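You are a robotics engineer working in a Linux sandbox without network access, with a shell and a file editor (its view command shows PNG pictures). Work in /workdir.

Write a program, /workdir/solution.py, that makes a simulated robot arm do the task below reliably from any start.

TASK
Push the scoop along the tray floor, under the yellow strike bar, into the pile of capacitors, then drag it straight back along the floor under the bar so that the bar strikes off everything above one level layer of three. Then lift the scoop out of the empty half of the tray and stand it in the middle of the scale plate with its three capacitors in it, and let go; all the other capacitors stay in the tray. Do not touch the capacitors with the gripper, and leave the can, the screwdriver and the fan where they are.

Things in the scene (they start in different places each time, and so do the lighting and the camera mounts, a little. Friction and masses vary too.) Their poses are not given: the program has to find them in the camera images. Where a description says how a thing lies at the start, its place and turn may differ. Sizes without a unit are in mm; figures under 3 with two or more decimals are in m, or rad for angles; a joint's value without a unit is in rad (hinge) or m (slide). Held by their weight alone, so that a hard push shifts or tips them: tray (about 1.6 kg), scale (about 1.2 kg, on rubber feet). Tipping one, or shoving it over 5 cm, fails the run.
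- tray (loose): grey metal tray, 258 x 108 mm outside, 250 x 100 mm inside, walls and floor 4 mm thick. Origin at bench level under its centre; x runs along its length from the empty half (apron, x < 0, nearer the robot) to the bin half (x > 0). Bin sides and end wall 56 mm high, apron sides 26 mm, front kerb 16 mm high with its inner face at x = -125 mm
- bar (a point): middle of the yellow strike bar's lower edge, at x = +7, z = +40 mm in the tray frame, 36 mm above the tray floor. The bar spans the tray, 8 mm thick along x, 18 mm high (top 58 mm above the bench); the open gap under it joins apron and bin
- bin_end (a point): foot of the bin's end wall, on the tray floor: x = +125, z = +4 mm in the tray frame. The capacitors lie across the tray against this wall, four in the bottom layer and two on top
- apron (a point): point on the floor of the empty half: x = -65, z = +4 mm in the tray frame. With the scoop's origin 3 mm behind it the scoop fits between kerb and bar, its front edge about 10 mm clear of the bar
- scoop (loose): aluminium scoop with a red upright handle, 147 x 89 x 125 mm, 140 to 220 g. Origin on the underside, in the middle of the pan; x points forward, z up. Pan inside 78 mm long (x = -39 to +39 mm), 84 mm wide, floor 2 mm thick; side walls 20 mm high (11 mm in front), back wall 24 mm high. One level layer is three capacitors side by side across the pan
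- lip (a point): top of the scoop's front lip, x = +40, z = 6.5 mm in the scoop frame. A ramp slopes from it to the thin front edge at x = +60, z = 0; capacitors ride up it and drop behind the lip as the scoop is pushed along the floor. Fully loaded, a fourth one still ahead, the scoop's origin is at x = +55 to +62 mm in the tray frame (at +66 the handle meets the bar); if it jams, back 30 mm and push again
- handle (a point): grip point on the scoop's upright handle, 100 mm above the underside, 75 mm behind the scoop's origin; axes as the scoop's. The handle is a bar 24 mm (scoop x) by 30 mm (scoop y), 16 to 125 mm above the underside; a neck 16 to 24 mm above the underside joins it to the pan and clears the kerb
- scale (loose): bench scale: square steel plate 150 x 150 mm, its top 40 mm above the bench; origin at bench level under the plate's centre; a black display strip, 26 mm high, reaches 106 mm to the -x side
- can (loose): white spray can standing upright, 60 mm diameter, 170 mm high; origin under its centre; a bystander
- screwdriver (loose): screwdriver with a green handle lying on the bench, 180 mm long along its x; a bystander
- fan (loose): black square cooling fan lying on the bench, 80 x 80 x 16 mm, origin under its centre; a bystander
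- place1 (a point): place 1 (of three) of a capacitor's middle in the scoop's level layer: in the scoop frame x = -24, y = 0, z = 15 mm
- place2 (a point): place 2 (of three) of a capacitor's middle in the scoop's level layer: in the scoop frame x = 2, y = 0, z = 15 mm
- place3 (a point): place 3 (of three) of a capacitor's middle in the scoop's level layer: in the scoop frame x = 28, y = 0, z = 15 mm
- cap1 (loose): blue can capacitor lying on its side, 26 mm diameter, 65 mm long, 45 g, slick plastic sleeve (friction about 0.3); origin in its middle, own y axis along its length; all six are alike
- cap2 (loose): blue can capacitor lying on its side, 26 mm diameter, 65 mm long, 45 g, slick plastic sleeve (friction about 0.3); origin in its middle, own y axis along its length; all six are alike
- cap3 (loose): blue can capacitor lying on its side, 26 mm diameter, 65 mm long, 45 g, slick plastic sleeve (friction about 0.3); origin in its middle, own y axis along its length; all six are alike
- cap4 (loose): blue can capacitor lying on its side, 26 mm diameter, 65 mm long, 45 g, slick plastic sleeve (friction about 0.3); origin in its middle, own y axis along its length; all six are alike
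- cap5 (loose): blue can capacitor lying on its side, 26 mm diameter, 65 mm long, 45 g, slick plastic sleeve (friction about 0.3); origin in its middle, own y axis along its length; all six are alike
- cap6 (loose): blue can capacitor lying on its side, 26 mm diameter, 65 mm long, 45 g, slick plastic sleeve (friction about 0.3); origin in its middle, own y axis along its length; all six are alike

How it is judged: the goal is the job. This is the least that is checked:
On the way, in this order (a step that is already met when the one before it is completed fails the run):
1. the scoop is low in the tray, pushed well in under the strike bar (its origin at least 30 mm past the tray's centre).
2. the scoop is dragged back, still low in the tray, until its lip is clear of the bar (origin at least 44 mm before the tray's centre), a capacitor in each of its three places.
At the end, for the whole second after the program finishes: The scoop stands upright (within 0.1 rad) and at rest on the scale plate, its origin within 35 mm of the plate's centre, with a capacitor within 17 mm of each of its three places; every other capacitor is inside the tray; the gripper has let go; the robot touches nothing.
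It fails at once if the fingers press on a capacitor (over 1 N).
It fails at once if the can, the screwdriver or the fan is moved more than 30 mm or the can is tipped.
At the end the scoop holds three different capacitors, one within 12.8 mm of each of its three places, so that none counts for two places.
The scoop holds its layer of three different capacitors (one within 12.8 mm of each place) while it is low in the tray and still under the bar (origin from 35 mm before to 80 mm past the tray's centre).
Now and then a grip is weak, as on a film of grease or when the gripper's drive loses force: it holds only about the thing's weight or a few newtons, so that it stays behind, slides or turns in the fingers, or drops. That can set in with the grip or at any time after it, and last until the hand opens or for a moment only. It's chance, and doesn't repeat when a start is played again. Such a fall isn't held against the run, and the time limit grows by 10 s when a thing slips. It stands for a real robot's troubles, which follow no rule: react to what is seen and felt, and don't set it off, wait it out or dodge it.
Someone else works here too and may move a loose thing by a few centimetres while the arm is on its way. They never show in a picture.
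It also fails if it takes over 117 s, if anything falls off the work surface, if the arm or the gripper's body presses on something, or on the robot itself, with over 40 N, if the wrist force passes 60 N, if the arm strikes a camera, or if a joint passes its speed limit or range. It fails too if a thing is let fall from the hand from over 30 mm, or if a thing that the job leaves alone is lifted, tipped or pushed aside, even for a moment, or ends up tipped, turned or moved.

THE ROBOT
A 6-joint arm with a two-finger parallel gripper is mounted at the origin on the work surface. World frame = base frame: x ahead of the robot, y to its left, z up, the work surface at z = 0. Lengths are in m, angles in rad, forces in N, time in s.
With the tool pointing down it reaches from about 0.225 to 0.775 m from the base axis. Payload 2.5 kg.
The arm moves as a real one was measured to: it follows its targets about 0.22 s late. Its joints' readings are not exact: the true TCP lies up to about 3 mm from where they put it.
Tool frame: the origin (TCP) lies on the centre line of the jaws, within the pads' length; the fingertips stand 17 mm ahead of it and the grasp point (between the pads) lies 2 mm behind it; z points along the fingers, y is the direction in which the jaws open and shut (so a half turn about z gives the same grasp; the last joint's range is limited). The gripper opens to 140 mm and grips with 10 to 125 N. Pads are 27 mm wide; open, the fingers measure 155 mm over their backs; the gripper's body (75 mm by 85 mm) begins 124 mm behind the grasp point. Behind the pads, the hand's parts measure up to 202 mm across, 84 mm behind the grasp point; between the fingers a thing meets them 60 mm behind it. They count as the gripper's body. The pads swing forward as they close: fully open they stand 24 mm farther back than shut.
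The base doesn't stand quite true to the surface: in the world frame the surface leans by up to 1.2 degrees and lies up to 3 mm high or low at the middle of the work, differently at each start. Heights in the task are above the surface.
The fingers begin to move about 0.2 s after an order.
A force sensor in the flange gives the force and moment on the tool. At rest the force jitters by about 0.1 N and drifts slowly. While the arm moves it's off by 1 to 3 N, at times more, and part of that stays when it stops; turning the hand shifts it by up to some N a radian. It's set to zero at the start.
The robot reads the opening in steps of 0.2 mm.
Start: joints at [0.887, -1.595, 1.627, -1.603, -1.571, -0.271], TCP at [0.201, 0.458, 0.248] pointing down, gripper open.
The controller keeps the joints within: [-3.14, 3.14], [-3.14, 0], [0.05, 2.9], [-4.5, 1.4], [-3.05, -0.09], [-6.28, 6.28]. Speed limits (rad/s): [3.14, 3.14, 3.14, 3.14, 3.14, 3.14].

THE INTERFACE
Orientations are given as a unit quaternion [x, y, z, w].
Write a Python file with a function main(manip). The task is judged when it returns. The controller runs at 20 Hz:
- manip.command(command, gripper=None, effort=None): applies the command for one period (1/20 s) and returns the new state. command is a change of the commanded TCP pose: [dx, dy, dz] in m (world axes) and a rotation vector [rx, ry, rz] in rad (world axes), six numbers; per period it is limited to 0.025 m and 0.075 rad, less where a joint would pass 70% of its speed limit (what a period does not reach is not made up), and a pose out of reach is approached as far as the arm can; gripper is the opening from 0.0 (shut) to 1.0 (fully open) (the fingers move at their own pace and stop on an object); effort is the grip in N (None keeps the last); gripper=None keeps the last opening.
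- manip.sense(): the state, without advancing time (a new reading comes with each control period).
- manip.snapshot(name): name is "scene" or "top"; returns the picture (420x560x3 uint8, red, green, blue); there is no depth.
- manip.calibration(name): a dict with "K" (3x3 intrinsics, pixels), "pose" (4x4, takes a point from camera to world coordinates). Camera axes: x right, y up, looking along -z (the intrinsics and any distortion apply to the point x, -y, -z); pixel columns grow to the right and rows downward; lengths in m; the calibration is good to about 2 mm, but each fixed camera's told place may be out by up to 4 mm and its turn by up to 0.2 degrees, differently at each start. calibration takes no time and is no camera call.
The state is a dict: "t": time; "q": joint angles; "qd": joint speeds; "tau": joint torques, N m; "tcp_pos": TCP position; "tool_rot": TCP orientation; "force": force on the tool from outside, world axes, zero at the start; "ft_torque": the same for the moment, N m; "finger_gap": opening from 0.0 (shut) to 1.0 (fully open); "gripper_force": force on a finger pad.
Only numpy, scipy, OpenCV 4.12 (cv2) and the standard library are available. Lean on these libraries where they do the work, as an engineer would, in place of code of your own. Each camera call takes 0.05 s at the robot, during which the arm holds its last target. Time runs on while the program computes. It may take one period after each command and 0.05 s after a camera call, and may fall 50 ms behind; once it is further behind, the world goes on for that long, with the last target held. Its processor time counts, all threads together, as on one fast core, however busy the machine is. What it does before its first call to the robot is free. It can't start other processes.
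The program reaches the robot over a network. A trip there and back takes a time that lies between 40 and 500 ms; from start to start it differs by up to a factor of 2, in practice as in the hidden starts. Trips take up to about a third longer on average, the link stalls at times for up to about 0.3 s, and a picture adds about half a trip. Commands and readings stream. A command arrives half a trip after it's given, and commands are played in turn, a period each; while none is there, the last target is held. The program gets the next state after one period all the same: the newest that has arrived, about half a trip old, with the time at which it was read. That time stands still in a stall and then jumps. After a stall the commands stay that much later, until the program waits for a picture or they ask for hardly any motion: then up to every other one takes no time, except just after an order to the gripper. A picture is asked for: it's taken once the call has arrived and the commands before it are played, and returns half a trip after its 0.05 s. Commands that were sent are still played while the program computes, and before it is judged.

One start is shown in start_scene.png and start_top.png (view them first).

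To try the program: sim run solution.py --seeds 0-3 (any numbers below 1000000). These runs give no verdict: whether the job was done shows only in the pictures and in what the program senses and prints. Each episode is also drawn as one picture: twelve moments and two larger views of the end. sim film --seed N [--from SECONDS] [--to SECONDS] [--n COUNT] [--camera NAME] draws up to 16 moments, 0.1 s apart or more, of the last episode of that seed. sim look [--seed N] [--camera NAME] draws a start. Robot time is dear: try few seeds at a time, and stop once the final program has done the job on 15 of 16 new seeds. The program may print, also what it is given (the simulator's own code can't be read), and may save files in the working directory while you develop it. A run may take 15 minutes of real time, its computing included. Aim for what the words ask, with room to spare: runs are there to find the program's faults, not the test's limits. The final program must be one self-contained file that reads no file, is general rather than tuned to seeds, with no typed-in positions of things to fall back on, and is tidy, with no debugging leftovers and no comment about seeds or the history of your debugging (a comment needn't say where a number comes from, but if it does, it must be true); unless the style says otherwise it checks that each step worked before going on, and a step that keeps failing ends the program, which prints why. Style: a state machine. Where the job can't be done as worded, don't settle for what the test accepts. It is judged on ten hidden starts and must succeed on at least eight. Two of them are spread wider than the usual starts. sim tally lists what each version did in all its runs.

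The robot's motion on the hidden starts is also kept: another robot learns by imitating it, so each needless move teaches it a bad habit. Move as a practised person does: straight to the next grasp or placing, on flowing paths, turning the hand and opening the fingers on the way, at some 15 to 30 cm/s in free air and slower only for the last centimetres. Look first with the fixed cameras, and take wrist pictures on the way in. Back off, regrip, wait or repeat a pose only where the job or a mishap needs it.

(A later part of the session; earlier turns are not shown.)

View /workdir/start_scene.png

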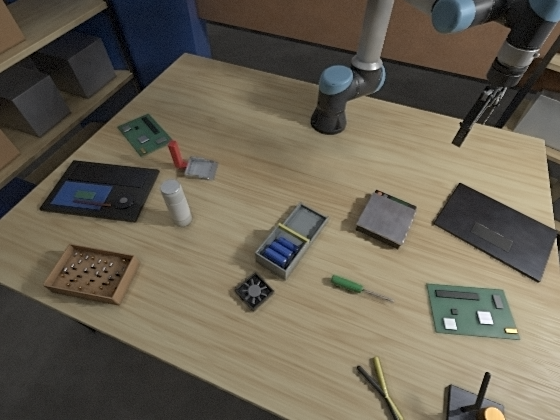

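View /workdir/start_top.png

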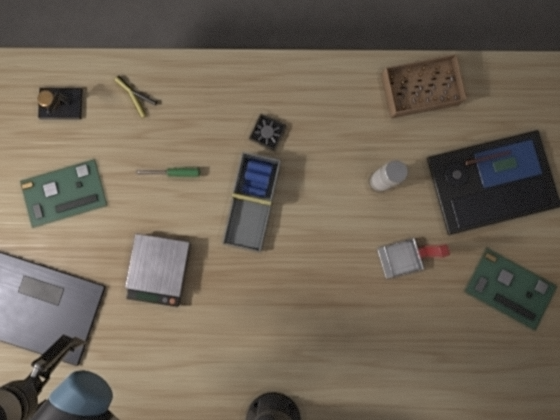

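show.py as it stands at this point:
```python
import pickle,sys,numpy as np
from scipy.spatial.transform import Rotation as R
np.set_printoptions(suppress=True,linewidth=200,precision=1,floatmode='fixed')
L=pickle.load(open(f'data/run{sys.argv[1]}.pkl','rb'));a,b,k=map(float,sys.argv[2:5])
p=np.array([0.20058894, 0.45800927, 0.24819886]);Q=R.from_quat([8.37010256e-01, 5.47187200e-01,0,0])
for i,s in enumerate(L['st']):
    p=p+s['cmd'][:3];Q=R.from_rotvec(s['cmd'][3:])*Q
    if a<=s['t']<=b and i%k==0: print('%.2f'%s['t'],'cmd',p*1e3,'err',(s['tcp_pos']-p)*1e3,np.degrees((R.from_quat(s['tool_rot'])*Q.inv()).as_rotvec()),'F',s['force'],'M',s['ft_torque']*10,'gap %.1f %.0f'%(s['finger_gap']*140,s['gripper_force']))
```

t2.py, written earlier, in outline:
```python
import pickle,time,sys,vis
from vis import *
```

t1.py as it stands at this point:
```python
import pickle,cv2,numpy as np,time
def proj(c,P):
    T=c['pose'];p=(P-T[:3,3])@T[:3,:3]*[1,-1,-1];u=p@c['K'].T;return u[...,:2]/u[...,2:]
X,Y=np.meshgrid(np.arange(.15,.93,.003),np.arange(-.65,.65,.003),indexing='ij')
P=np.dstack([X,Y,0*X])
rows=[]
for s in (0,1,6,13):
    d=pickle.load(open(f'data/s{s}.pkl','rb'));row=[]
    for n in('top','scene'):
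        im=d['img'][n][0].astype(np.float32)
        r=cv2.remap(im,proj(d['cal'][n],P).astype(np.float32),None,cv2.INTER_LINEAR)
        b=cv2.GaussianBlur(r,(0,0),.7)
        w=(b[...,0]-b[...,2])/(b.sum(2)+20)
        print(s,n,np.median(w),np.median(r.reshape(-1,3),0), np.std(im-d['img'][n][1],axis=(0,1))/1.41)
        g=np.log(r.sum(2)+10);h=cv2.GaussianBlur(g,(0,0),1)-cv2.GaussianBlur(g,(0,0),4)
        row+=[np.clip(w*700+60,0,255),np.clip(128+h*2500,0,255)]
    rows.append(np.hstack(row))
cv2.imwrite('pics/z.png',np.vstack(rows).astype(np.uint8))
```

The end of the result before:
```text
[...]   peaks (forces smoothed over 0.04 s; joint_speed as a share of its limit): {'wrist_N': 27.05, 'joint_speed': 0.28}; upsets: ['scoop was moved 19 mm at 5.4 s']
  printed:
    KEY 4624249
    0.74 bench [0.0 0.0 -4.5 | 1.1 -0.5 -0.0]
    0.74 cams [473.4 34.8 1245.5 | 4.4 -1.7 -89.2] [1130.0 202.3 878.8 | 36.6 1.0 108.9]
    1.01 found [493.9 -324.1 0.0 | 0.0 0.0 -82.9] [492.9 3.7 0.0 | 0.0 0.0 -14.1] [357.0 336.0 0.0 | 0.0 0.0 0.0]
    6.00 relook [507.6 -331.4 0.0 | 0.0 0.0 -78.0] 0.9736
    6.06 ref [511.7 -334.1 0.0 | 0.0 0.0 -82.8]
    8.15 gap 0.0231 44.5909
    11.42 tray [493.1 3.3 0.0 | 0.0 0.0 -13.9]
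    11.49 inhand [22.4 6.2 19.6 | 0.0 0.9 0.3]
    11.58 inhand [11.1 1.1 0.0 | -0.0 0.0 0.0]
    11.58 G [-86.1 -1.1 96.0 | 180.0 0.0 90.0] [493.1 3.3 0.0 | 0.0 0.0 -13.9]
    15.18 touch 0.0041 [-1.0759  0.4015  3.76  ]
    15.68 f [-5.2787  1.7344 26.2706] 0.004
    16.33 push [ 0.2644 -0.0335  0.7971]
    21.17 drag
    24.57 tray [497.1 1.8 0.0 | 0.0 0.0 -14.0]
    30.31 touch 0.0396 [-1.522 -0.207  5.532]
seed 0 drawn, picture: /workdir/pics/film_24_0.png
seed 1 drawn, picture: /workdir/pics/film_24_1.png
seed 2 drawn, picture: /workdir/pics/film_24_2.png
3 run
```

```bash
cd /workdir; python3 show.py 1 12.3 22 2; python3 show.py 0 18 22 2;python3 show.py 2 18 21.5 2
cat > imgs.py <<'E'
import pickle,sys,cv2,numpy as np
rows=[]
idx=eval(sys.argv[1])
for s in sys.argv[2:]:
    L=pickle.load(open(f'data/run{s}.pkl','rb'));row=[]
    for i in idx:
        n,im,st=L['img'][i];c=L['cal'][n];T=c['pose'];p=(st['tcp_pos']*[1,1,0]+[.09,0,.05]-T[:3,3])@T[:3,:3]*[1,-1,-1];u=c['K']@p;u=u[:2]/u[2]
        r=cv2.resize(cv2.getRectSubPix(im[...,::-1].copy(),(100,130),tuple(np.round(u))),None,fx=3.4,fy=3.4,interpolation=cv2.INTER_CUBIC)
        cv2.putText(r,'%s #%d %.1f'%(s,i,st['t']),(3,15),0,.6,(0,255,255),1);row.append(r)
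    rows.append(np.hstack(row))
cv2.imwrite('pics/z.png',np.vstack(rows))
E
python3 imgs.py 'range(4,10)' 0 1 2
```

View /workdir/pics/z.png

```text
12.34 cmd [362.6  51.8 102.1] err [-0.1  0.0  1.6] [0.0 0.0 0.0] F [ 2.7  3.3 -1.8] M [-0.0  0.4 -0.4] gap 23.1 46
12.44 cmd [362.6  51.8 101.7] err [-0.1  0.0  1.6] [0.0 0.0 0.0] F [ 2.6  3.3 -1.3] M [-0.1  0.5 -0.4] gap 23.1 46
12.55 cmd [362.6  51.8 101.3] err [-0.1  0.0  1.6] [0.0 0.0 0.0] F [ 2.6  3.6 -1.2] M [ 0.0  0.5 -0.4] gap 23.1 46
12.64 cmd [362.6  51.8 101.1] err [ 0.0 -0.0  1.6] [-0.0  0.0  0.0] F [1.2 3.9 4.4] M [ 0.1  3.2 -0.4] gap 23.1 46
12.74 cmd [362.6  51.8 101.1] err [ 0.2 -0.1  1.5] [-0.0 -0.0  0.0] F [-0.0  3.7 10.2] M [ 0.6  6.5 -0.1] gap 23.1 47
12.85 cmd [362.6  51.8 101.1] err [ 0.5 -0.1  1.4] [-0.0 -0.1  0.0] F [-0.9  4.2 16.0] M [1.1 9.8 0.0] gap 23.1 48
12.94 cmd [362.6  51.8 101.1] err [ 0.7 -0.2  1.3] [-0.0 -0.1  0.0] F [-1.7  3.9 19.9] M [ 1.6 12.1  0.2] gap 23.1 48
13.05 cmd [362.6  51.8 101.1] err [ 0.8 -0.2  1.2] [-0.0 -0.2  0.0] F [-2.4  3.8 22.4] M [ 1.8 13.3  0.2] gap 23.1 48
13.15 cmd [362.6  51.8 101.6] err [ 0.9 -0.2  0.7] [-0.1 -0.2  0.0] F [-2.6  3.7 23.1] M [ 1.9 13.8  0.1] gap 23.1 49
13.25 cmd [362.6  51.8 103.0] err [ 0.9 -0.2 -0.7] [-0.1 -0.2  0.0] F [-2.6  3.8 23.5] M [ 2.0 14.0  0.0] gap 23.1 49
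13.35 cmd [362.6  51.8 103.0] err [ 0.9 -0.2 -0.7] [-0.1 -0.2  0.0] F [-2.5  4.0 23.8] M [ 2.0 14.3  0.1] gap 23.1 49
13.45 cmd [362.6  51.8 103.0] err [ 0.9 -0.2 -0.7] [-0.0 -0.2  0.0] F [-0.3  3.3 18.0] M [ 1.1  6.8 -0.0] gap 23.1 48
13.54 cmd [362.6  51.8 103.0] err [ 0.7 -0.1 -0.6] [-0.0 -0.1 -0.0] F [3.9 3.7 4.7] M [ 0.7 -6.9 -0.7] gap 23.1 46
13.64 cmd [362.6  51.8 103.0] err [ 0.2 -0.0 -0.4] [-0.0 -0.0 -0.0] F [3.1 3.8 0.5] M [ 0.2 -2.4 -0.5] gap 23.1 46
13.75 cmd [362.6  51.8 103.0] err [-0.0  0.0 -0.3] [-0.0  0.0  0.0] F [ 2.7  3.9 -1.3] M [-0.3 -0.2 -0.4] gap 23.1 46
13.84 cmd [365.5  52.6 103.0] err [-3.0 -0.8 -0.2] [0.0 0.0 0.0] F [ 2.7  3.9 -2.3] M [-0.2  0.3 -0.5] gap 23.1 46
13.94 cmd [371.3  54.2 102.9] err [-8.9 -2.3 -0.1] [ 0.0  0.0 -0.0] F [ 2.7  4.0 -2.4] M [-0.3  0.5 -0.2] gap 23.1 46
14.05 cmd [377.1  55.8 102.8] err [-14.6  -3.9   0.1] [0.0 0.0 0.0] F [ 2.8  4.2 -2.3] M [-0.2  0.4 -0.4] gap 23.1 46
14.14 cmd [382.9  57.3 102.7] err [-20.0  -5.3   0.1] [0.0 0.0 0.0] F [ 2.1  3.9 -2.1] M [-0.3  1.2 -0.4] gap 23.1 46
14.25 cmd [388.7  58.9 102.7] err [-22.8  -6.1   0.2] [ 0.0  0.0 -0.0] F [ 2.1  3.5 -1.3] M [-0.2  0.9 -0.4] gap 23.1 46
14.34 cmd [394.5  60.5 102.6] err [-24.6  -6.7   0.3] [ 0.0  0.0 -0.0] F [ 1.6  3.5 -1.7] M [-0.2  0.7 -0.4] gap 23.1 46
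14.44 cmd [400.3  62.1 102.5] err [-25.2  -6.9   0.3] [ 0.0  0.0 -0.0] F [ 1.7  4.0 -3.0] M [-0.2  0.6 -0.2] gap 23.1 46
14.54 cmd [406.0  63.7 102.4] err [-25.5  -6.9   0.3] [0.0 0.0 0.0] F [ 2.4  4.3 -2.0] M [-0.1  0.5 -0.4] gap 23.1 46
14.64 cmd [410.9  65.0 102.3] err [-24.7  -6.7   0.3] [0.0 0.0 0.0] F [ 2.1  4.1 -1.4] M [-0.1  0.5 -0.4] gap 23.1 46
14.75 cmd [413.8  65.8 102.3] err [-21.3  -5.8   0.3] [0.0 0.0 0.0] F [ 2.5  3.4 -2.5] M [-0.1  0.5 -0.4] gap 23.1 46
14.85 cmd [416.7  66.5 102.2] err [-18.5  -5.0   0.2] [ 0.0  0.0 -0.0] F [ 2.1  4.2 -1.6] M [-0.0  0.5 -0.2] gap 23.1 46
14.95 cmd [419.5  67.3 102.2] err [-15.9  -4.3   0.1] [ 0.0  0.0 -0.0] F [ 1.7  3.4 -2.8] M [-0.6  2.3 -0.3] gap 23.1 46
15.05 cmd [422.4  68.1 102.2] err [-14.2  -3.8   0.1] [0.0 0.0 0.0] F [ 1.7  4.0 -2.7] M [-0.4  1.5 -0.3] gap 23.1 46
15.15 cmd [425.3  68.9 102.1] err [-13.4  -3.6   0.0] [0.0 0.0 0.0] F [ 1.7  3.0 -2.6] M [-0.4  1.6 -0.2] gap 23.1 46
15.25 cmd [428.2  69.7 102.1] err [-13.0  -3.5   0.0] [0.0 0.0 0.0] F [ 2.2  3.9 -3.4] M [-0.5  1.7 -0.5] gap 23.1 46
15.34 cmd [431.1  70.5 102.0] err [-13.1  -3.5  -0.0] [ 0.0  0.0 -0.0] F [ 2.3  3.4 -3.1] M [-0.5  1.6 -0.4] gap 23.1 46
15.45 cmd [434.0  71.3 102.0] err [-12.8  -3.4  -0.0] [0.0 0.0 0.0] F [ 2.0  3.2 -2.5] M [-0.6  2.2 -0.4] gap 23.1 46
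15.55 cmd [436.9  72.1 101.9] err [-12.8  -3.4  -0.0] [ 0.0  0.0 -0.0] F [ 1.8  3.7 -2.8] M [-0.4  1.5 -0.4] gap 23.1 46
15.64 cmd [439.8  72.9 101.9] err [-13.0  -3.5   0.0] [0.0 0.0 0.0] F [ 1.5  3.4 -3.2] M [-0.7  2.2 -0.3] gap 23.1 46
15.75 cmd [442.7  73.7 101.8] err [-12.9  -3.4  -0.1] [ 0.0  0.1 -0.0] F [ 1.3  4.2 -3.4] M [-1.0  3.2 -0.3] gap 23.1 46
15.85 cmd [445.6  74.4 101.8] err [-12.9  -3.4  -0.1] [ 0.0  0.1 -0.0] F [ 1.4  3.7 -3.0] M [-1.1  3.3 -0.3] gap 23.1 46
15.95 cmd [448.5  75.2 101.8] err [-12.9  -3.4  -0.1] [ 0.0  0.1 -0.0] F [ 1.6  3.3 -3.0] M [-1.0  3.2 -0.4] gap 23.1 46
16.04 cmd [451.4  76.0 101.7] err [-13.1  -3.5  -0.1] [ 0.0  0.1 -0.0] F [ 1.2  3.3 -3.4] M [-0.9  3.1 -0.3] gap 23.1 46
16.15 cmd [454.3  76.8 101.7] err [-12.9  -3.4  -0.1] [0.0 0.1 0.0] F [ 2.1  3.2 -3.6] M [-1.6  2.5 -0.5] gap 23.1 46
16.25 cmd [457.2  77.6 101.6] err [-12.9  -3.4  -0.1] [ 0.0  0.1 -0.0] F [ 1.6  3.8 -3.5] M [-0.8  3.1 -0.3] gap 23.1 46
16.35 cmd [460.1  78.4 101.6] err [-12.9  -3.4  -0.1] [ 0.0  0.1 -0.0] F [ 1.5  3.1 -3.3] M [-1.1  3.4 -0.3] gap 23.1 46
16.44 cmd [463.0  79.2 101.5] err [-13.1  -3.5  -0.1] [ 0.0  0.1 -0.0] F [ 1.9  3.7 -3.3] M [-0.6  2.3 -0.3] gap 23.1 46
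16.55 cmd [465.9  80.0 101.5] err [-12.9  -3.4  -0.1] [0.0 0.1 0.0] F [ 1.3  3.8 -3.5] M [-1.5  3.6 -0.3] gap 23.1 46
16.64 cmd [468.7  80.8 101.5] err [-13.1  -3.5  -0.1] [-0.0  0.1  0.0] F [ 2.2  3.6 -3.5] M [-1.6  2.5 -0.5] gap 23.1 46
16.74 cmd [471.6  81.5 101.4] err [-13.1  -3.5  -0.1] [-0.0  0.1  0.0] F [ 1.5  4.0 -2.0] M [-0.8  3.8 -0.3] gap 23.1 46
16.84 cmd [474.5  82.3 101.4] err [-13.1  -3.5  -0.1] [-0.0  0.1 -0.0] F [ 1.7  3.7 -2.9] M [-0.9  3.2 -0.3] gap 23.1 46
16.95 cmd [477.4  83.1 101.3] err [-12.8  -3.4  -0.1] [-0.0  0.1 -0.0] F [ 1.1  3.4 -2.4] M [-1.0  3.1 -0.3] gap 23.1 46
17.05 cmd [480.3  83.9 101.3] err [-13.2  -3.6  -0.0] [-0.0  0.1  0.0] F [-4.8  1.9  3.7] M [-5.7 23.0  0.1] gap 23.1 47
17.14 cmd [483.2  84.7 101.2] err [-13.4  -3.7  -0.0] [-0.0  0.1 -0.0] F [-4.8  2.2  3.0] M [-5.9 22.4 -0.2] gap 23.1 47
17.24 cmd [486.1  85.5 101.2] err [-13.4  -3.7  -0.0] [-0.0  0.1 -0.0] F [-4.5  2.0  2.5] M [-6.1 22.4 -0.2] gap 23.1 47
17.35 cmd [487.6  85.9 101.2] err [-11.8  -3.2  -0.0] [-0.0  0.1 -0.0] F [-4.2  1.7  1.9] M [-6.1 22.3 -0.4] gap 23.1 47
17.45 cmd [487.6  85.9 101.2] err [-8.9 -2.4 -0.1] [-0.0  0.1 -0.0] F [-4.5  2.2  3.2] M [-6.0 22.3 -0.3] gap 23.1 47
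17.55 cmd [487.6  85.9 101.2] err [-6.0 -1.6 -0.1] [-0.0  0.1 -0.0] F [-4.6  2.1  2.5] M [-6.0 22.3 -0.3] gap 23.1 47
17.65 cmd [487.6  85.9 101.2] err [-3.3 -0.9 -0.1] [-0.0  0.1 -0.0] F [-4.4  1.8  2.8] M [-5.5 20.9 -0.3] gap 23.1 47
17.74 cmd [487.6  85.9 101.2] err [-1.9 -0.5 -0.2] [-0.0  0.1 -0.0] F [-4.4  2.7  3.1] M [-5.7 21.6 -0.3] gap 23.1 47
18.58 cmd [487.4  85.8 101.2] err [-0.5 -0.1 -0.2] [-0.0  0.1 -0.0] F [-4.7  2.0  3.8] M [-5.9 22.6 -0.4] gap 23.1 47
18.69 cmd [486.1  85.5 101.2] err [ 0.8  0.2 -0.2] [-0.0  0.1 -0.0] F [-4.6  2.1  3.5] M [-6.0 22.5 -0.3] gap 23.1 47
18.78 cmd [483.5  84.8 101.2] err [ 3.4  0.9 -0.2] [-0.0  0.1 -0.0] F [-5.0  2.0  3.6] M [-5.9 22.5 -0.3] gap 23.1 47
18.89 cmd [479.6  83.7 101.3] err [ 7.2  1.9 -0.3] [-0.0  0.1 -0.0] F [-3.7  2.2  2.3] M [-5.5 19.0 -0.4] gap 23.1 47
18.99 cmd [474.6  82.4 101.4] err [11.9  3.3 -0.4] [-0.0  0.1 -0.0] F [ 0.8  3.3 -1.5] M [-1.8  6.0 -0.3] gap 23.1 46
19.09 cmd [468.6  80.7 101.5] err [16.8  4.7 -0.5] [ 0.0  0.0 -0.0] F [ 2.8  3.3 -3.1] M [-0.3  0.3 -0.5] gap 23.1 46
19.19 cmd [461.6  78.8 101.6] err [21.3  5.9 -0.6] [0.0 0.1 0.0] F [ 2.8  3.7 -3.1] M [-0.3  0.7 -0.5] gap 23.1 46
19.28 cmd [453.9  76.7 101.7] err [25.9  7.1 -0.7] [0.0 0.1 0.0] F [ 3.7  3.8 -3.9] M [-0.6  0.9 -0.6] gap 23.1 46
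19.39 cmd [445.5  74.4 101.8] err [29.2  8.0 -0.7] [0.0 0.1 0.0] F [ 3.6  3.1 -3.8] M [-0.6  1.1 -0.5] gap 23.1 46
19.48 cmd [436.8  72.0 101.9] err [32.7  9.0 -0.7] [0.0 0.1 0.0] F [ 2.9  3.1 -3.5] M [-0.4  1.3 -0.5] gap 23.1 46
19.58 cmd [427.7  69.6 102.1] err [35.2  9.6 -0.8] [0.0 0.1 0.0] F [ 3.0  3.4 -3.5] M [-0.7  0.9 -0.5] gap 23.1 46
19.69 cmd [418.7  67.1 102.2] err [36.2  9.9 -0.7] [0.0 0.1 0.0] F [ 2.1  3.3 -3.1] M [-0.3  1.3 -0.3] gap 23.1 46
19.79 cmd [409.7  64.7 102.3] err [37.1 10.1 -0.7] [0.0 0.1 0.0] F [ 3.4  3.1 -3.3] M [-0.3  1.0 -0.5] gap 23.1 46
19.89 cmd [401.1  62.3 102.5] err [37.4 10.2 -0.7] [0.0 0.1 0.0] F [ 3.0  4.5 -3.4] M [-0.3  1.1 -0.5] gap 23.1 46
19.99 cmd [393.0  60.1 102.6] err [37.0 10.1 -0.7] [0.0 0.1 0.0] F [ 2.6  3.6 -3.4] M [-0.3  1.1 -0.5] gap 23.1 46
20.08 cmd [385.6  58.1 102.7] err [36.4  9.9 -0.6] [0.0 0.1 0.0] F [ 2.2  4.0 -3.2] M [-0.3  1.1 -0.4] gap 23.1 46
20.19 cmd [379.0  56.3 102.8] err [33.4  9.1 -0.6] [0.0 0.1 0.0] F [ 2.5  4.2 -2.7] M [-0.4  1.0 -0.5] gap 23.1 46
20.29 cmd [373.3  54.7 102.9] err [30.5  8.3 -0.5] [0.0 0.0 0.0] F [ 2.9  4.2 -3.6] M [-0.3  1.0 -0.4] gap 23.1 46
20.39 cmd [368.8  53.5 103.0] err [26.9  7.3 -0.4] [0.0 0.0 0.0] F [ 3.3  3.7 -2.7] M [-0.3  0.7 -0.5] gap 23.1 46
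20.49 cmd [365.5  52.6 103.0] err [22.7  6.2 -0.4] [0.0 0.0 0.0] F [ 2.9  3.7 -3.1] M [-0.4  0.6 -0.4] gap 23.1 46
20.59 cmd [363.4  52.0 103.0] err [18.1  4.9 -0.3] [0.0 0.0 0.0] F [ 2.8  3.1 -2.4] M [-0.2  0.4 -0.5] gap 23.1 46
20.69 cmd [362.6  51.8 103.0] err [13.0  3.6 -0.3] [ 0.0  0.0 -0.0] F [ 2.4  3.3 -2.0] M [-0.0  0.3 -0.3] gap 23.1 46
20.78 cmd [362.6  51.8 103.0] err [9.2 2.6 0.0] [ 0.0 -0.1  0.0] F [ 8.1  5.6 -3.9] M [  9.2 -19.9   0.8] gap 23.1 46
20.88 cmd [362.6  51.8 103.0] err [5.5 1.5 0.1] [ 0.0 -0.1  0.0] F [ 7.1  4.8 -3.9] M [  5.5 -17.9  -0.3] gap 23.1 46
20.99 cmd [362.6  51.8 103.0] err [2.9 0.8 0.2] [ 0.0 -0.1  0.0] F [ 8.1  5.4 -2.9] M [  5.6 -19.1  -0.3] gap 23.1 46
21.94 cmd [362.6  51.8 103.9] err [ 0.6  0.2 -0.7] [ 0.0 -0.1  0.0] F [ 8.4  4.9 -2.4] M [  5.8 -20.7  -0.4] gap 23.1 46
18.06 cmd [460.8 -76.7 103.1] err [-18.4   5.6   0.0] [ 0.0  0.0 -0.0] F [-1.5  0.7 -2.0] M [0.3 1.1 0.1] gap 23.1 45
18.17 cmd [463.7 -77.6 103.1] err [-16.1   4.9  -0.0] [ 0.0  0.0 -0.0] F [-1.3  0.6 -2.6] M [0.3 1.0 0.1] gap 23.1 45
18.26 cmd [466.6 -78.4 103.0] err [-15.5   4.7  -0.1] [0.0 0.0 0.0] F [-2.2  0.2 -1.9] M [0.6 2.6 0.2] gap 23.1 45
18.36 cmd [469.4 -79.3 103.0] err [-15.1   4.6  -0.1] [0.0 0.0 0.0] F [-2.0  0.1 -1.4] M [0.6 2.5 0.2] gap 23.1 45
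18.46 cmd [472.3 -80.2 103.0] err [-14.9   4.5  -0.1] [0.0 0.0 0.0] F [-1.8  0.3 -1.5] M [0.8 2.3 0.2] gap 23.1 45
18.56 cmd [475.2 -81.0 103.0] err [-14.8   4.5  -0.1] [0.0 0.0 0.0] F [-2.5  0.6 -1.2] M [1.0 2.5 0.2] gap 23.1 45
18.66 cmd [478.0 -81.9 103.0] err [-14.8   4.5  -0.1] [0.0 0.0 0.0] F [-1.9  0.9 -2.4] M [1.2 2.5 0.3] gap 23.1 45
18.77 cmd [480.9 -82.8 103.0] err [-14.5   4.5  -0.1] [0.0 0.0 0.0] F [-2.2  0.8 -1.8] M [1.4 2.4 0.2] gap 23.1 45
18.86 cmd [483.8 -83.7 102.9] err [-14.8   4.5  -0.1] [0.0 0.0 0.0] F [-1.8  1.0 -1.7] M [1.4 2.4 0.4] gap 23.1 45
18.97 cmd [486.6 -84.5 102.9] err [-14.5   4.5  -0.1] [0.0 0.0 0.0] F [-1.7  0.7 -2.1] M [1.3 1.6 0.4] gap 23.1 45
19.06 cmd [489.5 -85.4 102.9] err [-14.8   4.5  -0.1] [0.0 0.0 0.0] F [-2.6  0.6 -0.4] M [2.3 5.1 0.5] gap 23.1 45
19.17 cmd [492.4 -86.3 102.9] err [-14.5   4.5  -0.1] [0.0 0.0 0.0] F [-2.6  1.3 -0.7] M [2.7 4.7 0.5] gap 23.1 45
19.26 cmd [495.3 -87.1 102.9] err [-14.8   4.6  -0.1] [0.0 0.0 0.0] F [-2.7  1.3 -1.3] M [2.6 3.7 0.5] gap 23.1 45
19.36 cmd [498.1 -88.0 102.9] err [-14.8   4.6  -0.1] [0.0 0.0 0.0] F [-3.2  0.5 -2.3] M [2.4 3.7 0.7] gap 23.1 45
19.46 cmd [501.0 -88.9 102.8] err [-14.8   4.6  -0.1] [0.0 0.0 0.0] F [-2.4  1.3 -1.0] M [2.8 3.4 0.6] gap 23.1 45
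19.56 cmd [503.9 -89.7 102.8] err [-14.8   4.6  -0.1] [0.0 0.0 0.0] F [-1.6  1.4 -0.9] M [3.0 3.2 0.5] gap 23.1 45
19.66 cmd [506.7 -90.6 102.8] err [-14.8   4.6  -0.0] [0.0 0.0 0.0] F [-3.2  2.2 -0.2] M [3.3 4.6 0.7] gap 23.1 45
19.76 cmd [509.6 -91.5 102.8] err [-14.7   4.6  -0.0] [0.0 0.0 0.0] F [-2.5  1.2 -0.8] M [3.1 3.1 0.8] gap 23.1 45
19.86 cmd [512.5 -92.4 102.8] err [-14.7   4.6  -0.0] [0.0 0.0 0.0] F [-2.4  1.1 -0.9] M [3.2 2.5 0.9] gap 23.1 45
19.96 cmd [515.4 -93.2 102.8] err [-14.7   4.6  -0.0] [0.0 0.0 0.0] F [-3.3  1.5  1.4] M [4.1 5.9 1.0] gap 23.1 45
20.06 cmd [518.2 -94.1 102.8] err [-14.7   4.6  -0.0] [0.0 0.0 0.0] F [-2.5  1.9  0.1] M [ 1.8  3.3 -0.6] gap 23.1 45
20.16 cmd [521.1 -95.0 102.7] err [-14.7   4.5   0.0] [0.0 0.0 0.0] F [-2.2  0.4 -0.6] M [0.8 2.7 0.2] gap 23.1 45
20.26 cmd [524.0 -95.8 102.7] err [-14.7   4.5   0.0] [0.0 0.0 0.0] F [-2.6  0.7 -0.2] M [1.1 3.5 0.1] gap 23.1 45
20.35 cmd [526.8 -96.7 102.7] err [-15.0   4.6   0.0] [0.0 0.0 0.0] F [-9.1  1.8  6.2] M [ 5.9 22.9  1.4] gap 23.1 46
20.47 cmd [526.8 -96.7 102.7] err [-12.0   3.7   0.1] [0.0 0.1 0.0] F [-9.3  2.2  5.9] M [ 7.0 24.3  1.1] gap 23.1 46
20.56 cmd [526.8 -96.7 102.7] err [-9.4  2.9  0.1] [0.0 0.1 0.0] F [-9.2  2.5  5.9] M [ 7.1 24.4  1.0] gap 23.1 46
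20.66 cmd [526.8 -96.7 102.7] err [-6.5  2.0  0.1] [0.0 0.1 0.0] F [-9.1  2.6  5.6] M [ 7.3 24.4  0.8] gap 23.1 46
20.76 cmd [526.8 -96.7 102.7] err [-3.8  1.2  0.0] [0.0 0.1 0.0] F [-9.1  2.6  5.8] M [ 7.2 23.2  0.9] gap 23.1 46
20.86 cmd [526.8 -96.7 102.7] err [-2.0  0.6  0.0] [0.0 0.1 0.0] F [-9.4  2.3  6.8] M [ 7.3 23.6  0.8] gap 23.1 46
21.92 cmd [526.2 -96.5 102.7] err [ 0.1 -0.0  0.0] [0.0 0.1 0.0] F [-10.1   2.9   6.8] M [ 7.6 24.7  0.7] gap 23.1 46
18.03 cmd [412.2  20.0 100.1] err [-13.3   3.3  -0.2] [0.0 0.0 0.0] F [-0.2 -0.4 -1.4] M [0.1 2.0 0.1] gap 23.1 44
18.12 cmd [415.1  19.2 100.1] err [-13.6   3.4  -0.2] [0.0 0.0 0.0] F [-0.3  0.6 -1.8] M [0.1 2.0 0.1] gap 23.1 44
18.23 cmd [418.0  18.5 100.1] err [-13.5   3.3  -0.2] [0.0 0.0 0.0] F [ 0.0  0.3 -1.4] M [0.1 2.5 0.1] gap 23.1 44
18.33 cmd [420.9  17.8 100.1] err [-13.3   3.3  -0.2] [0.0 0.0 0.0] F [-0.2  0.5 -2.0] M [0.1 2.0 0.1] gap 23.1 44
18.43 cmd [423.9  17.1 100.2] err [-13.6   3.4  -0.4] [0.0 0.1 0.0] F [-1.3  0.7 -2.6] M [1.3 7.2 0.1] gap 23.1 44
18.53 cmd [426.8  16.4 100.2] err [-13.4   3.3  -0.3] [0.0 0.1 0.0] F [-0.4  0.5 -3.4] M [0.5 3.8 0.2] gap 23.1 44
18.63 cmd [429.7  15.6 100.2] err [-13.4   3.3  -0.3] [0.0 0.1 0.0] F [-0.4  0.5 -3.1] M [0.7 3.5 0.1] gap 23.1 44
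18.73 cmd [432.6  14.9 100.2] err [-13.4   3.3  -0.3] [0.0 0.1 0.0] F [-0.2  0.7 -3.0] M [0.4 3.5 0.1] gap 23.1 44
18.83 cmd [435.5  14.2 100.2] err [-13.4   3.3  -0.3] [0.0 0.1 0.0] F [-0.1  0.6 -2.5] M [0.3 3.3 0.1] gap 23.1 44
18.93 cmd [438.4  13.5 100.2] err [-13.4   3.3  -0.3] [0.0 0.1 0.0] F [-0.4  0.5 -2.5] M [0.5 3.6 0.1] gap 23.1 44
19.02 cmd [441.3  12.8 100.2] err [-13.6   3.4  -0.3] [0.0 0.1 0.0] F [-0.9  0.3 -3.2] M [0.4 3.3 0.0] gap 23.1 44
19.12 cmd [444.2  12.1 100.3] err [-13.7   3.4  -0.3] [0.0 0.1 0.0] F [-0.6  0.3 -2.8] M [0.7 4.1 0.0] gap 23.1 44
19.23 cmd [447.2  11.3 100.3] err [-13.4   3.3  -0.3] [0.0 0.1 0.0] F [-1.1  0.4 -3.5] M [1.7 8.1 0.1] gap 23.1 44
19.33 cmd [450.1  10.6 100.3] err [-13.6   3.4  -0.4] [0.0 0.1 0.0] F [-0.6  0.3 -3.5] M [0.9 5.6 0.1] gap 23.1 44
19.43 cmd [453.0   9.9 100.3] err [-13.7   3.4  -0.4] [0.0 0.1 0.0] F [-0.8  0.4 -4.0] M [1.2 5.8 0.2] gap 23.1 44
19.52 cmd [455.9   9.2 100.3] err [-13.7   3.4  -0.4] [0.0 0.1 0.0] F [-1.4  0.4 -3.5] M [1.2 3.9 0.4] gap 23.1 46
19.63 cmd [458.8   8.5 100.3] err [-13.5   3.3  -0.4] [0.0 0.1 0.0] F [-0.8  0.1 -3.3] M [0.5 4.2 0.0] gap 23.1 46
19.73 cmd [461.7   7.7 100.3] err [-13.7   3.4  -0.4] [0.0 0.1 0.0] F [-0.5 -0.3 -3.4] M [0.5 3.9 0.0] gap 23.1 46
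19.83 cmd [464.6   7.0 100.3] err [-13.6   3.4  -0.4] [0.0 0.1 0.0] F [-4.1  1.5 -2.0] M [ 5.1 19.5  0.7] gap 23.1 46
19.93 cmd [466.1   6.7 100.4] err [-12.5   3.2  -0.5] [0.0 0.1 0.0] F [-6.0  1.6  0.3] M [ 5.9 23.5  0.5] gap 23.1 46
20.03 cmd [466.1   6.7 100.4] err [-9.6  2.4 -0.5] [0.0 0.1 0.0] F [-6.5  1.6  0.6] M [ 5.8 23.0  0.3] gap 23.1 46
20.12 cmd [466.1   6.7 100.4] err [-6.9  1.8 -0.5] [0.0 0.1 0.0] F [-6.3  1.5 -0.1] M [ 5.8 22.8  0.5] gap 23.1 46
20.23 cmd [466.1   6.7 100.4] err [-3.9  1.0 -0.5] [0.0 0.1 0.0] F [-5.2  2.2 -0.6] M [ 5.5 21.3  0.5] gap 23.1 46
20.32 cmd [466.1   6.7 100.4] err [-2.3  0.6 -0.4] [0.0 0.1 0.0] F [-6.0  1.5  1.1] M [ 5.8 22.6  0.5] gap 23.1 46
21.22 cmd [465.9   6.7 100.4] err [-0.7  0.2 -0.4] [0.0 0.1 0.0] F [-6.3  1.9  0.7] M [ 5.7 23.3  0.4] gap 23.1 46
21.32 cmd [464.6   7.0 100.3] err [ 0.6 -0.1 -0.4] [0.0 0.1 0.0] F [-6.3  1.4  0.9] M [ 5.8 23.3  0.4] gap 23.1 46
21.42 cmd [462.0   7.7 100.3] err [ 3.3 -0.7 -0.4] [0.0 0.1 0.0] F [-6.1  1.8  0.7] M [ 5.8 23.3  0.4] gap 23.1 46
```

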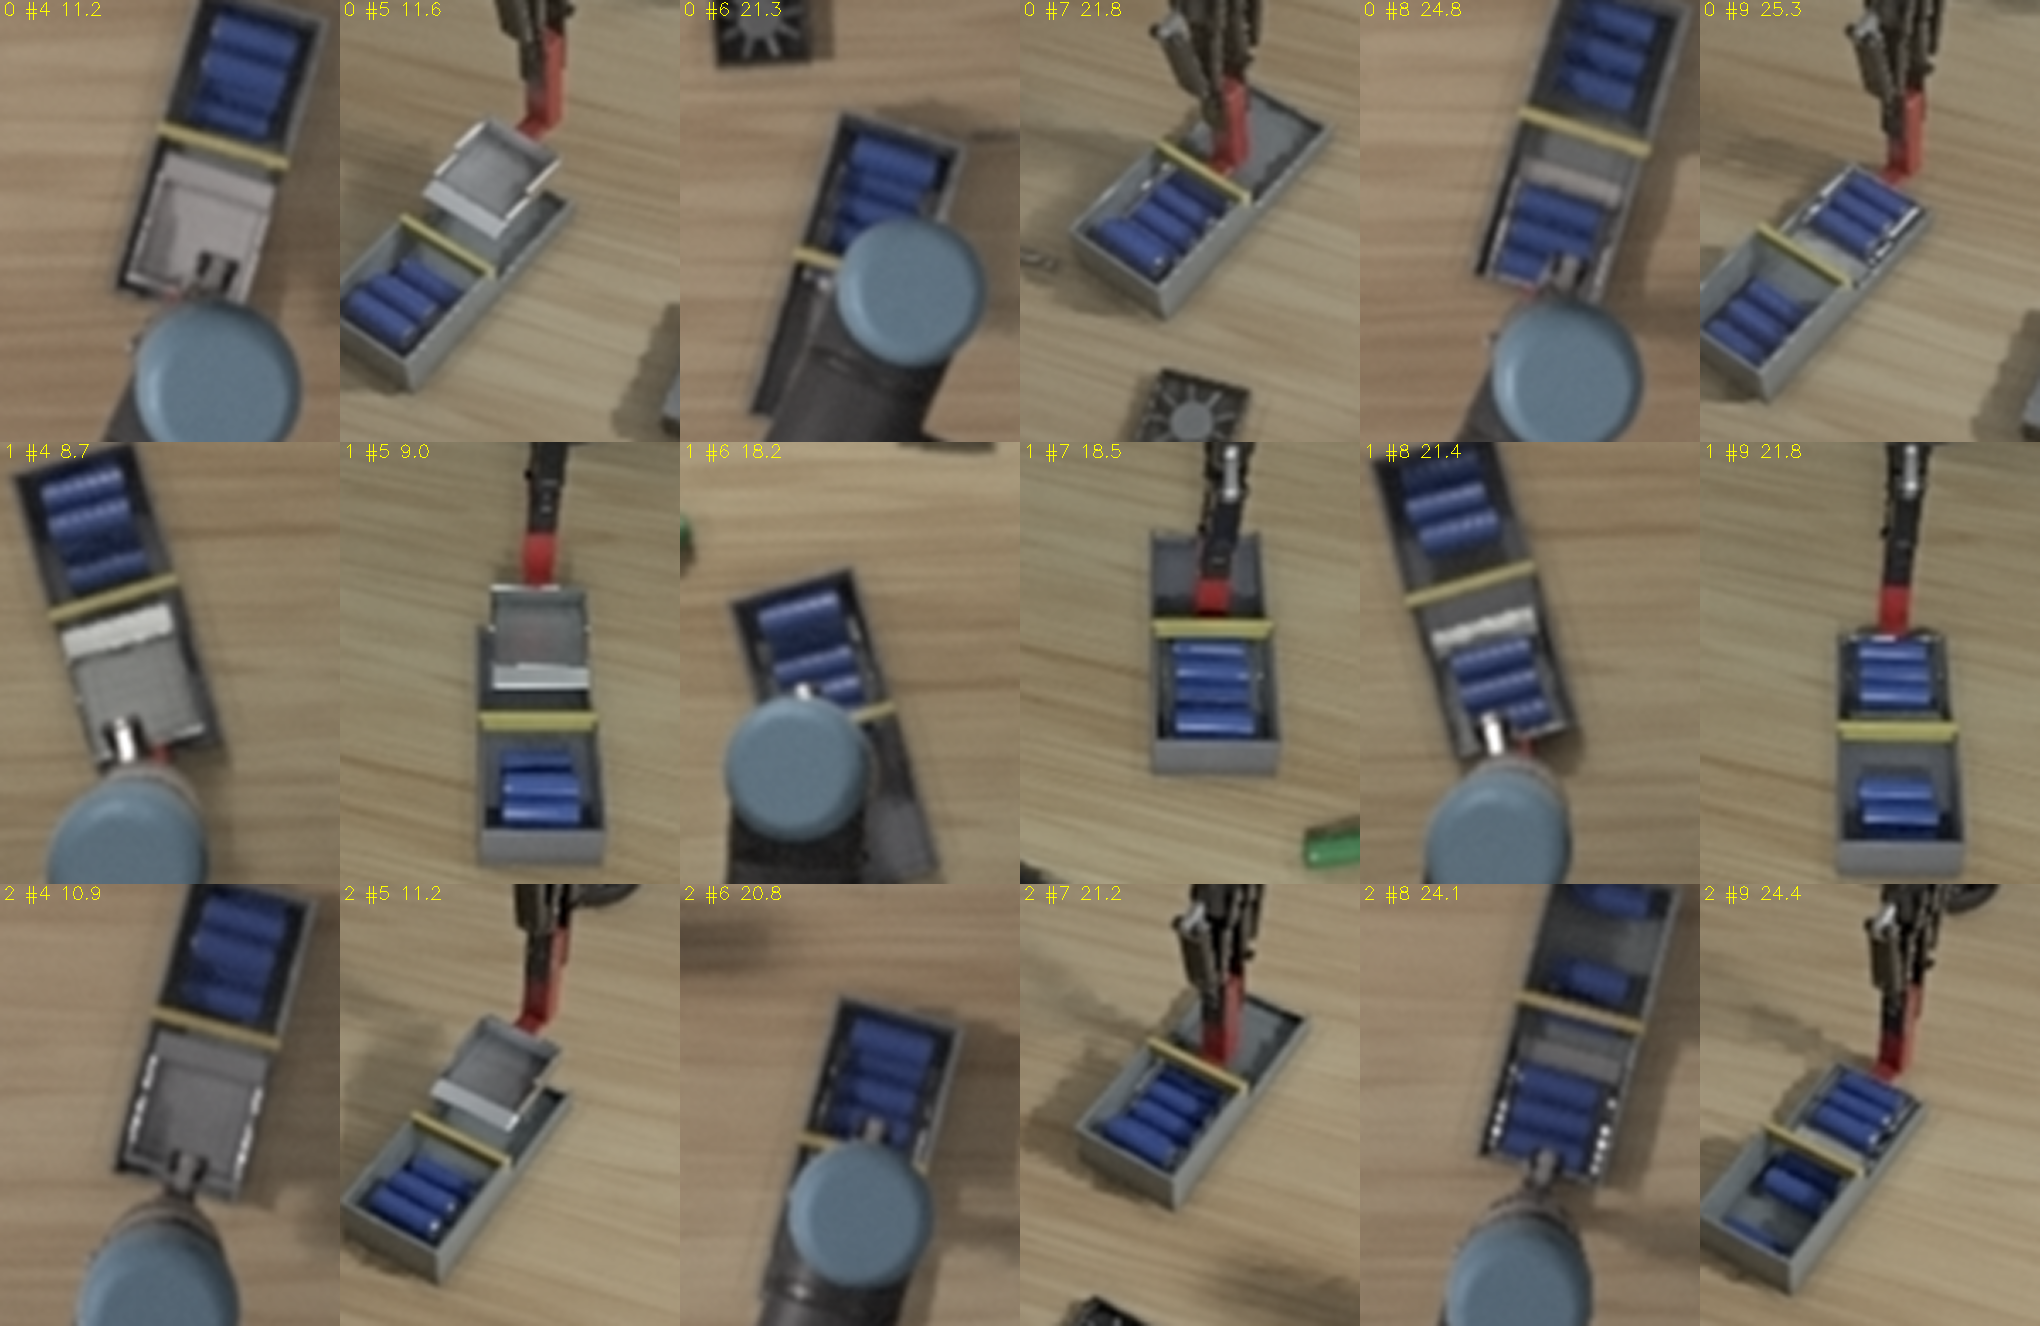

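```bash
cd /workdir; cat vis.py arm.py > lib.py; cat > t4.py <<'E'
import pickle,sys,lib
from lib import *
from t2 import draw
rows=[]
f=lambda x:'[%.1f %.1f %.1f | %.1f %.1f %.1f]' % (*(x[:3, 3] * 1e3), *Rotation.from_matrix(x[:3, :3]).as_euler('xyz', degrees=True))
for s in (0,1,2):
    L=pickle.load(open(f'data/run{s}.pkl','rb'));no={t:a for _,t,a in L['notes']};B=no['bench'][0]
    cams=[Camera(L['cal'][n]['K'],p) for n,p in zip(('top','scene'),no['cams'])]
    v=[View(c,L['img'][i][1]) for c,i in zip(cams,(4,5))];st=L['img'][5][2]
    print(L['img'][4][2]['tcp_pos']-st['tcp_pos'])
    tcp=np.linalg.inv(B)@frame(st['tcp_pos'],Rotation.from_quat(st['tool_rot']).as_rotvec())
    G=no['G'][0].copy();G[:2,3]=(-.075,0);S=tcp@np.linalg.inv(G)
    hand=apply(tcp,lattice((-16,16),(-32,32),(18,-60)));body=apply(tcp,lattice((-30,30),(-75,75),(-60,-200)))
    for vv in(v[:1],v[1:]):print(f(np.linalg.inv(S)@refine(SCOOP,vv,S,np.array([.005,.005,0,0,0,0]),[hand,body])))
    row=[]
    for T in(S,tcp@np.linalg.inv(no['G'][0])):
      for c,i in zip(cams,(4,5)):
        im=cv2.resize(L['img'][i][1][...,::-1],None,fx=7,fy=7,interpolation=cv2.INTER_CUBIC);draw(im,SCOOP,T,c,7)
        for h in(hand,body):cv2.polylines(im,[cv2.convexHull(np.int32(c.project(h)*7+3))],True,(255,255,0))
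        u=np.int32(c.project(S[:3,3])*7);row.append(im[u[1]-300:u[1]+250,u[0]-250:u[0]+250])
    rows.append(np.hstack(row))
cv2.imwrite('pics/z.png',np.vstack(rows))
E
python3 t4.py
```

View /workdir/pics/z.png

```text
[-0.00005267 -0.0004107   0.00000578]
[8.8 5.6 0.0 | -0.0 0.0 -0.0]
[0.8 -0.6 0.0 | -0.0 0.0 -0.0]
[0.00016539 0.00038286 0.00000646]
[1.4 -2.8 -0.0 | 0.0 0.0 0.0]
[3.3 1.1 0.0 | 0.0 0.0 0.0]
[ 0.0001795  -0.00030829 -0.00000114]
[23.3 5.5 -0.0 | -0.0 0.0 0.0]
[4.1 -1.6 0.0 | -0.0 0.0 0.0]
```

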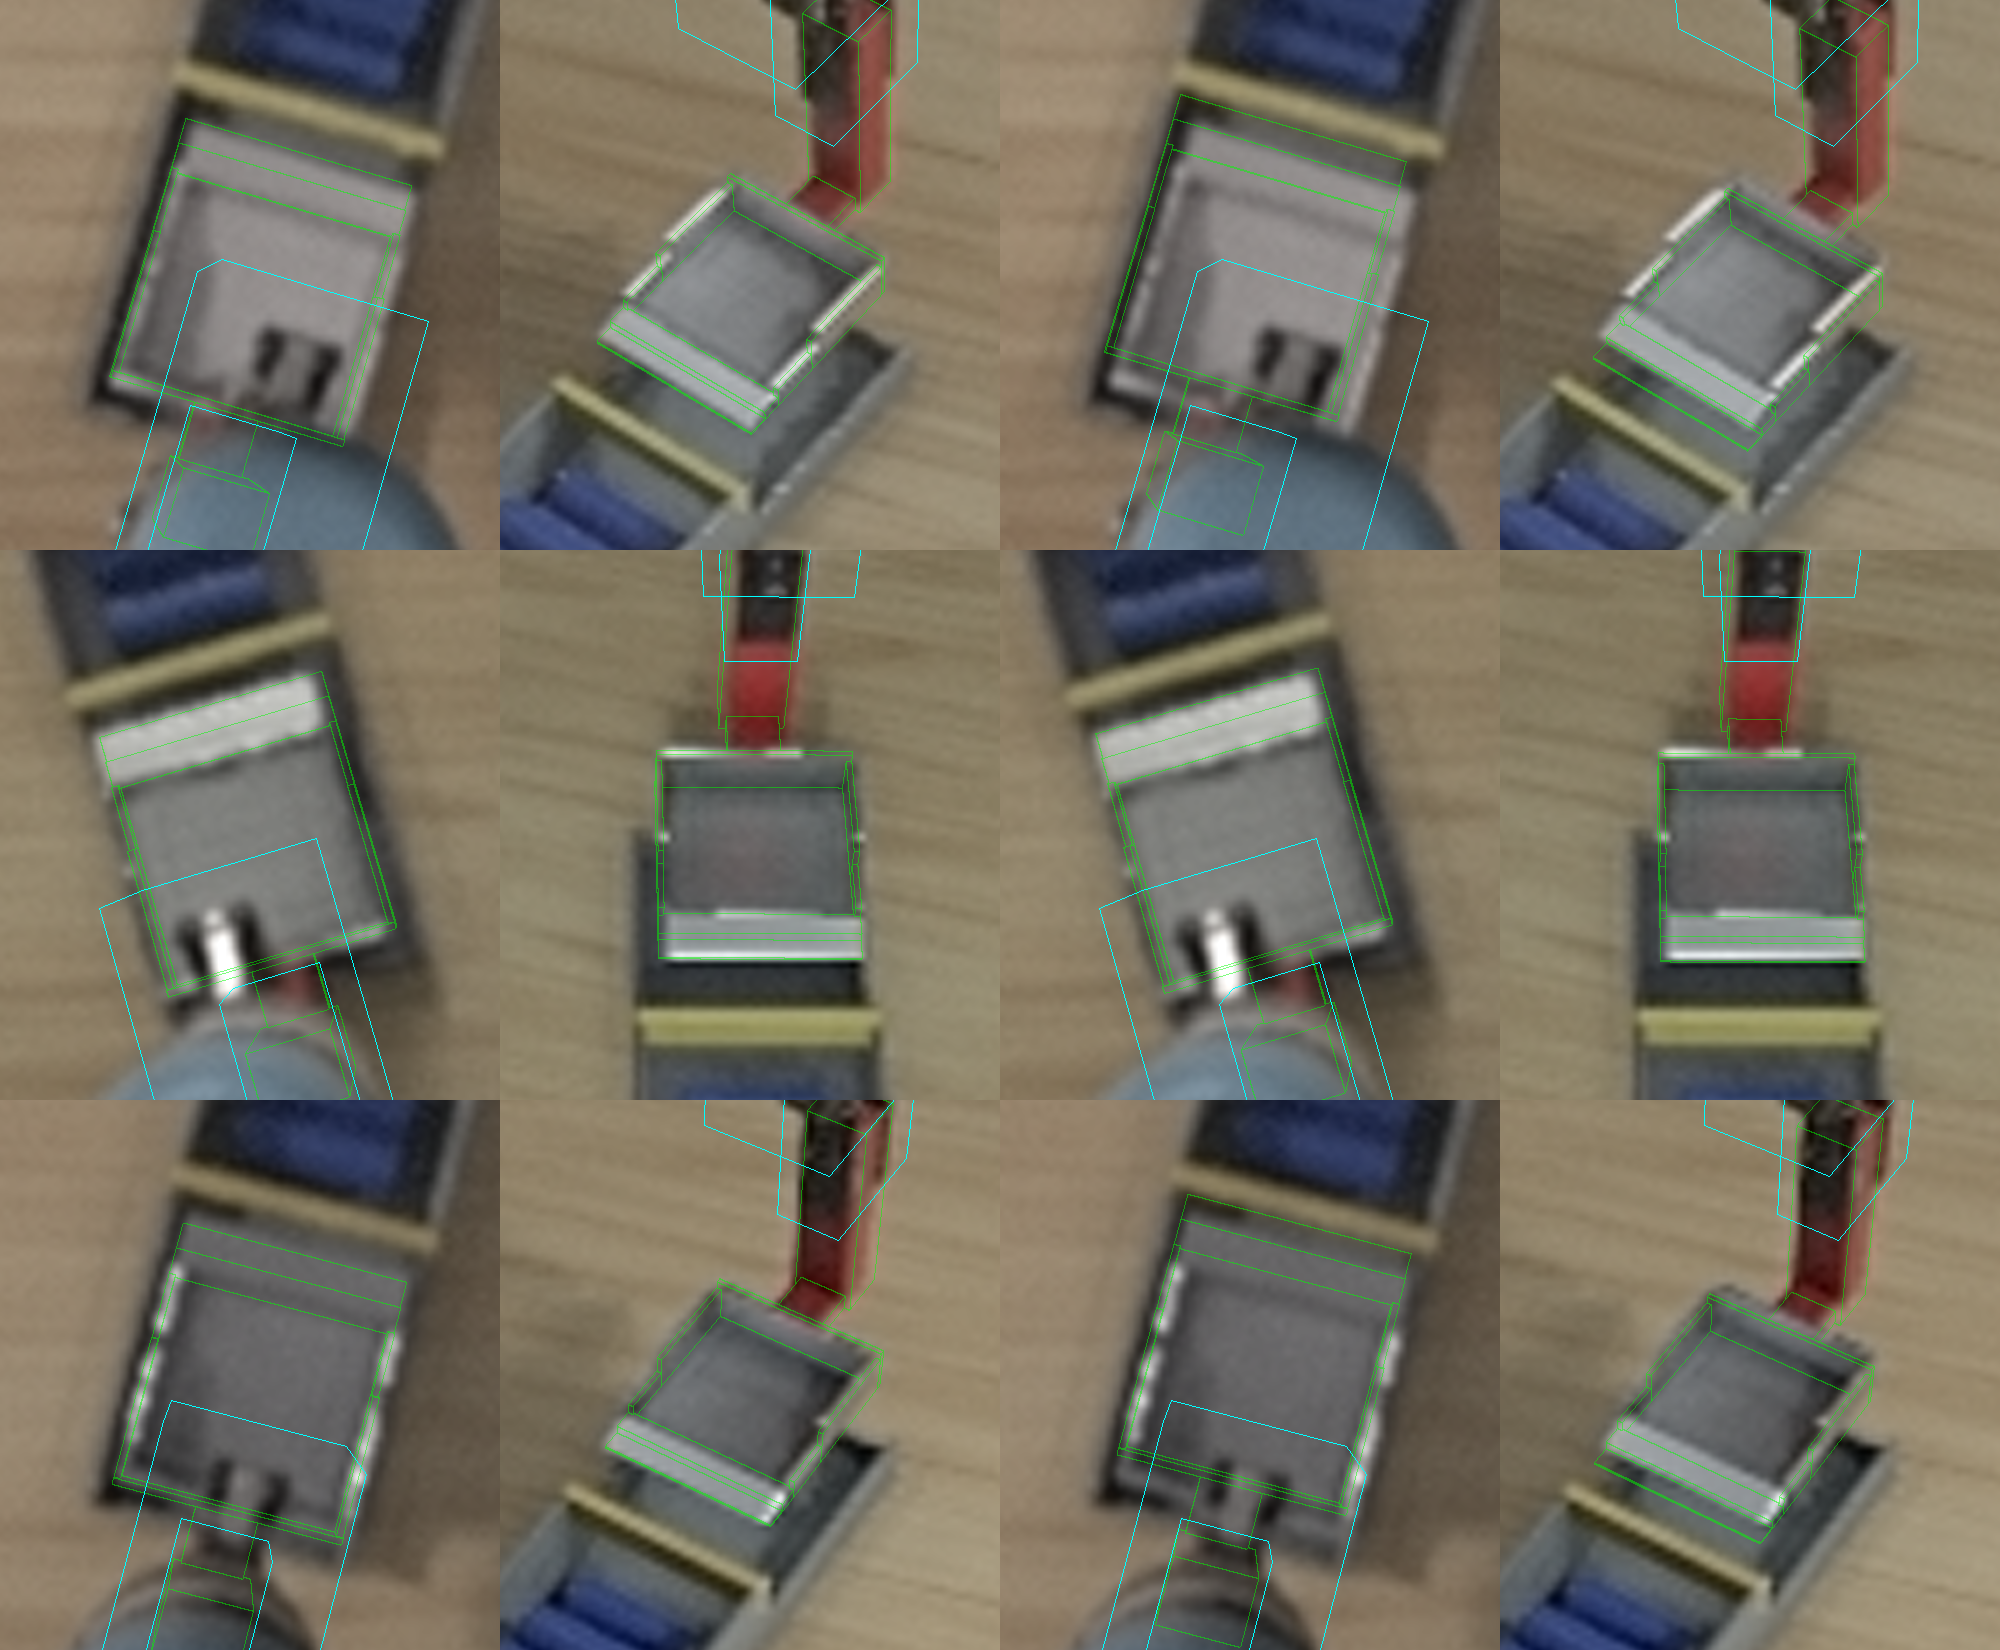

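```bash
cd /workdir; sim film --seed 0 --from 17.8 --to 20.8 --n 16 --camera scene
```

```text
picture: /workdir/pics/part_0_0.png
```

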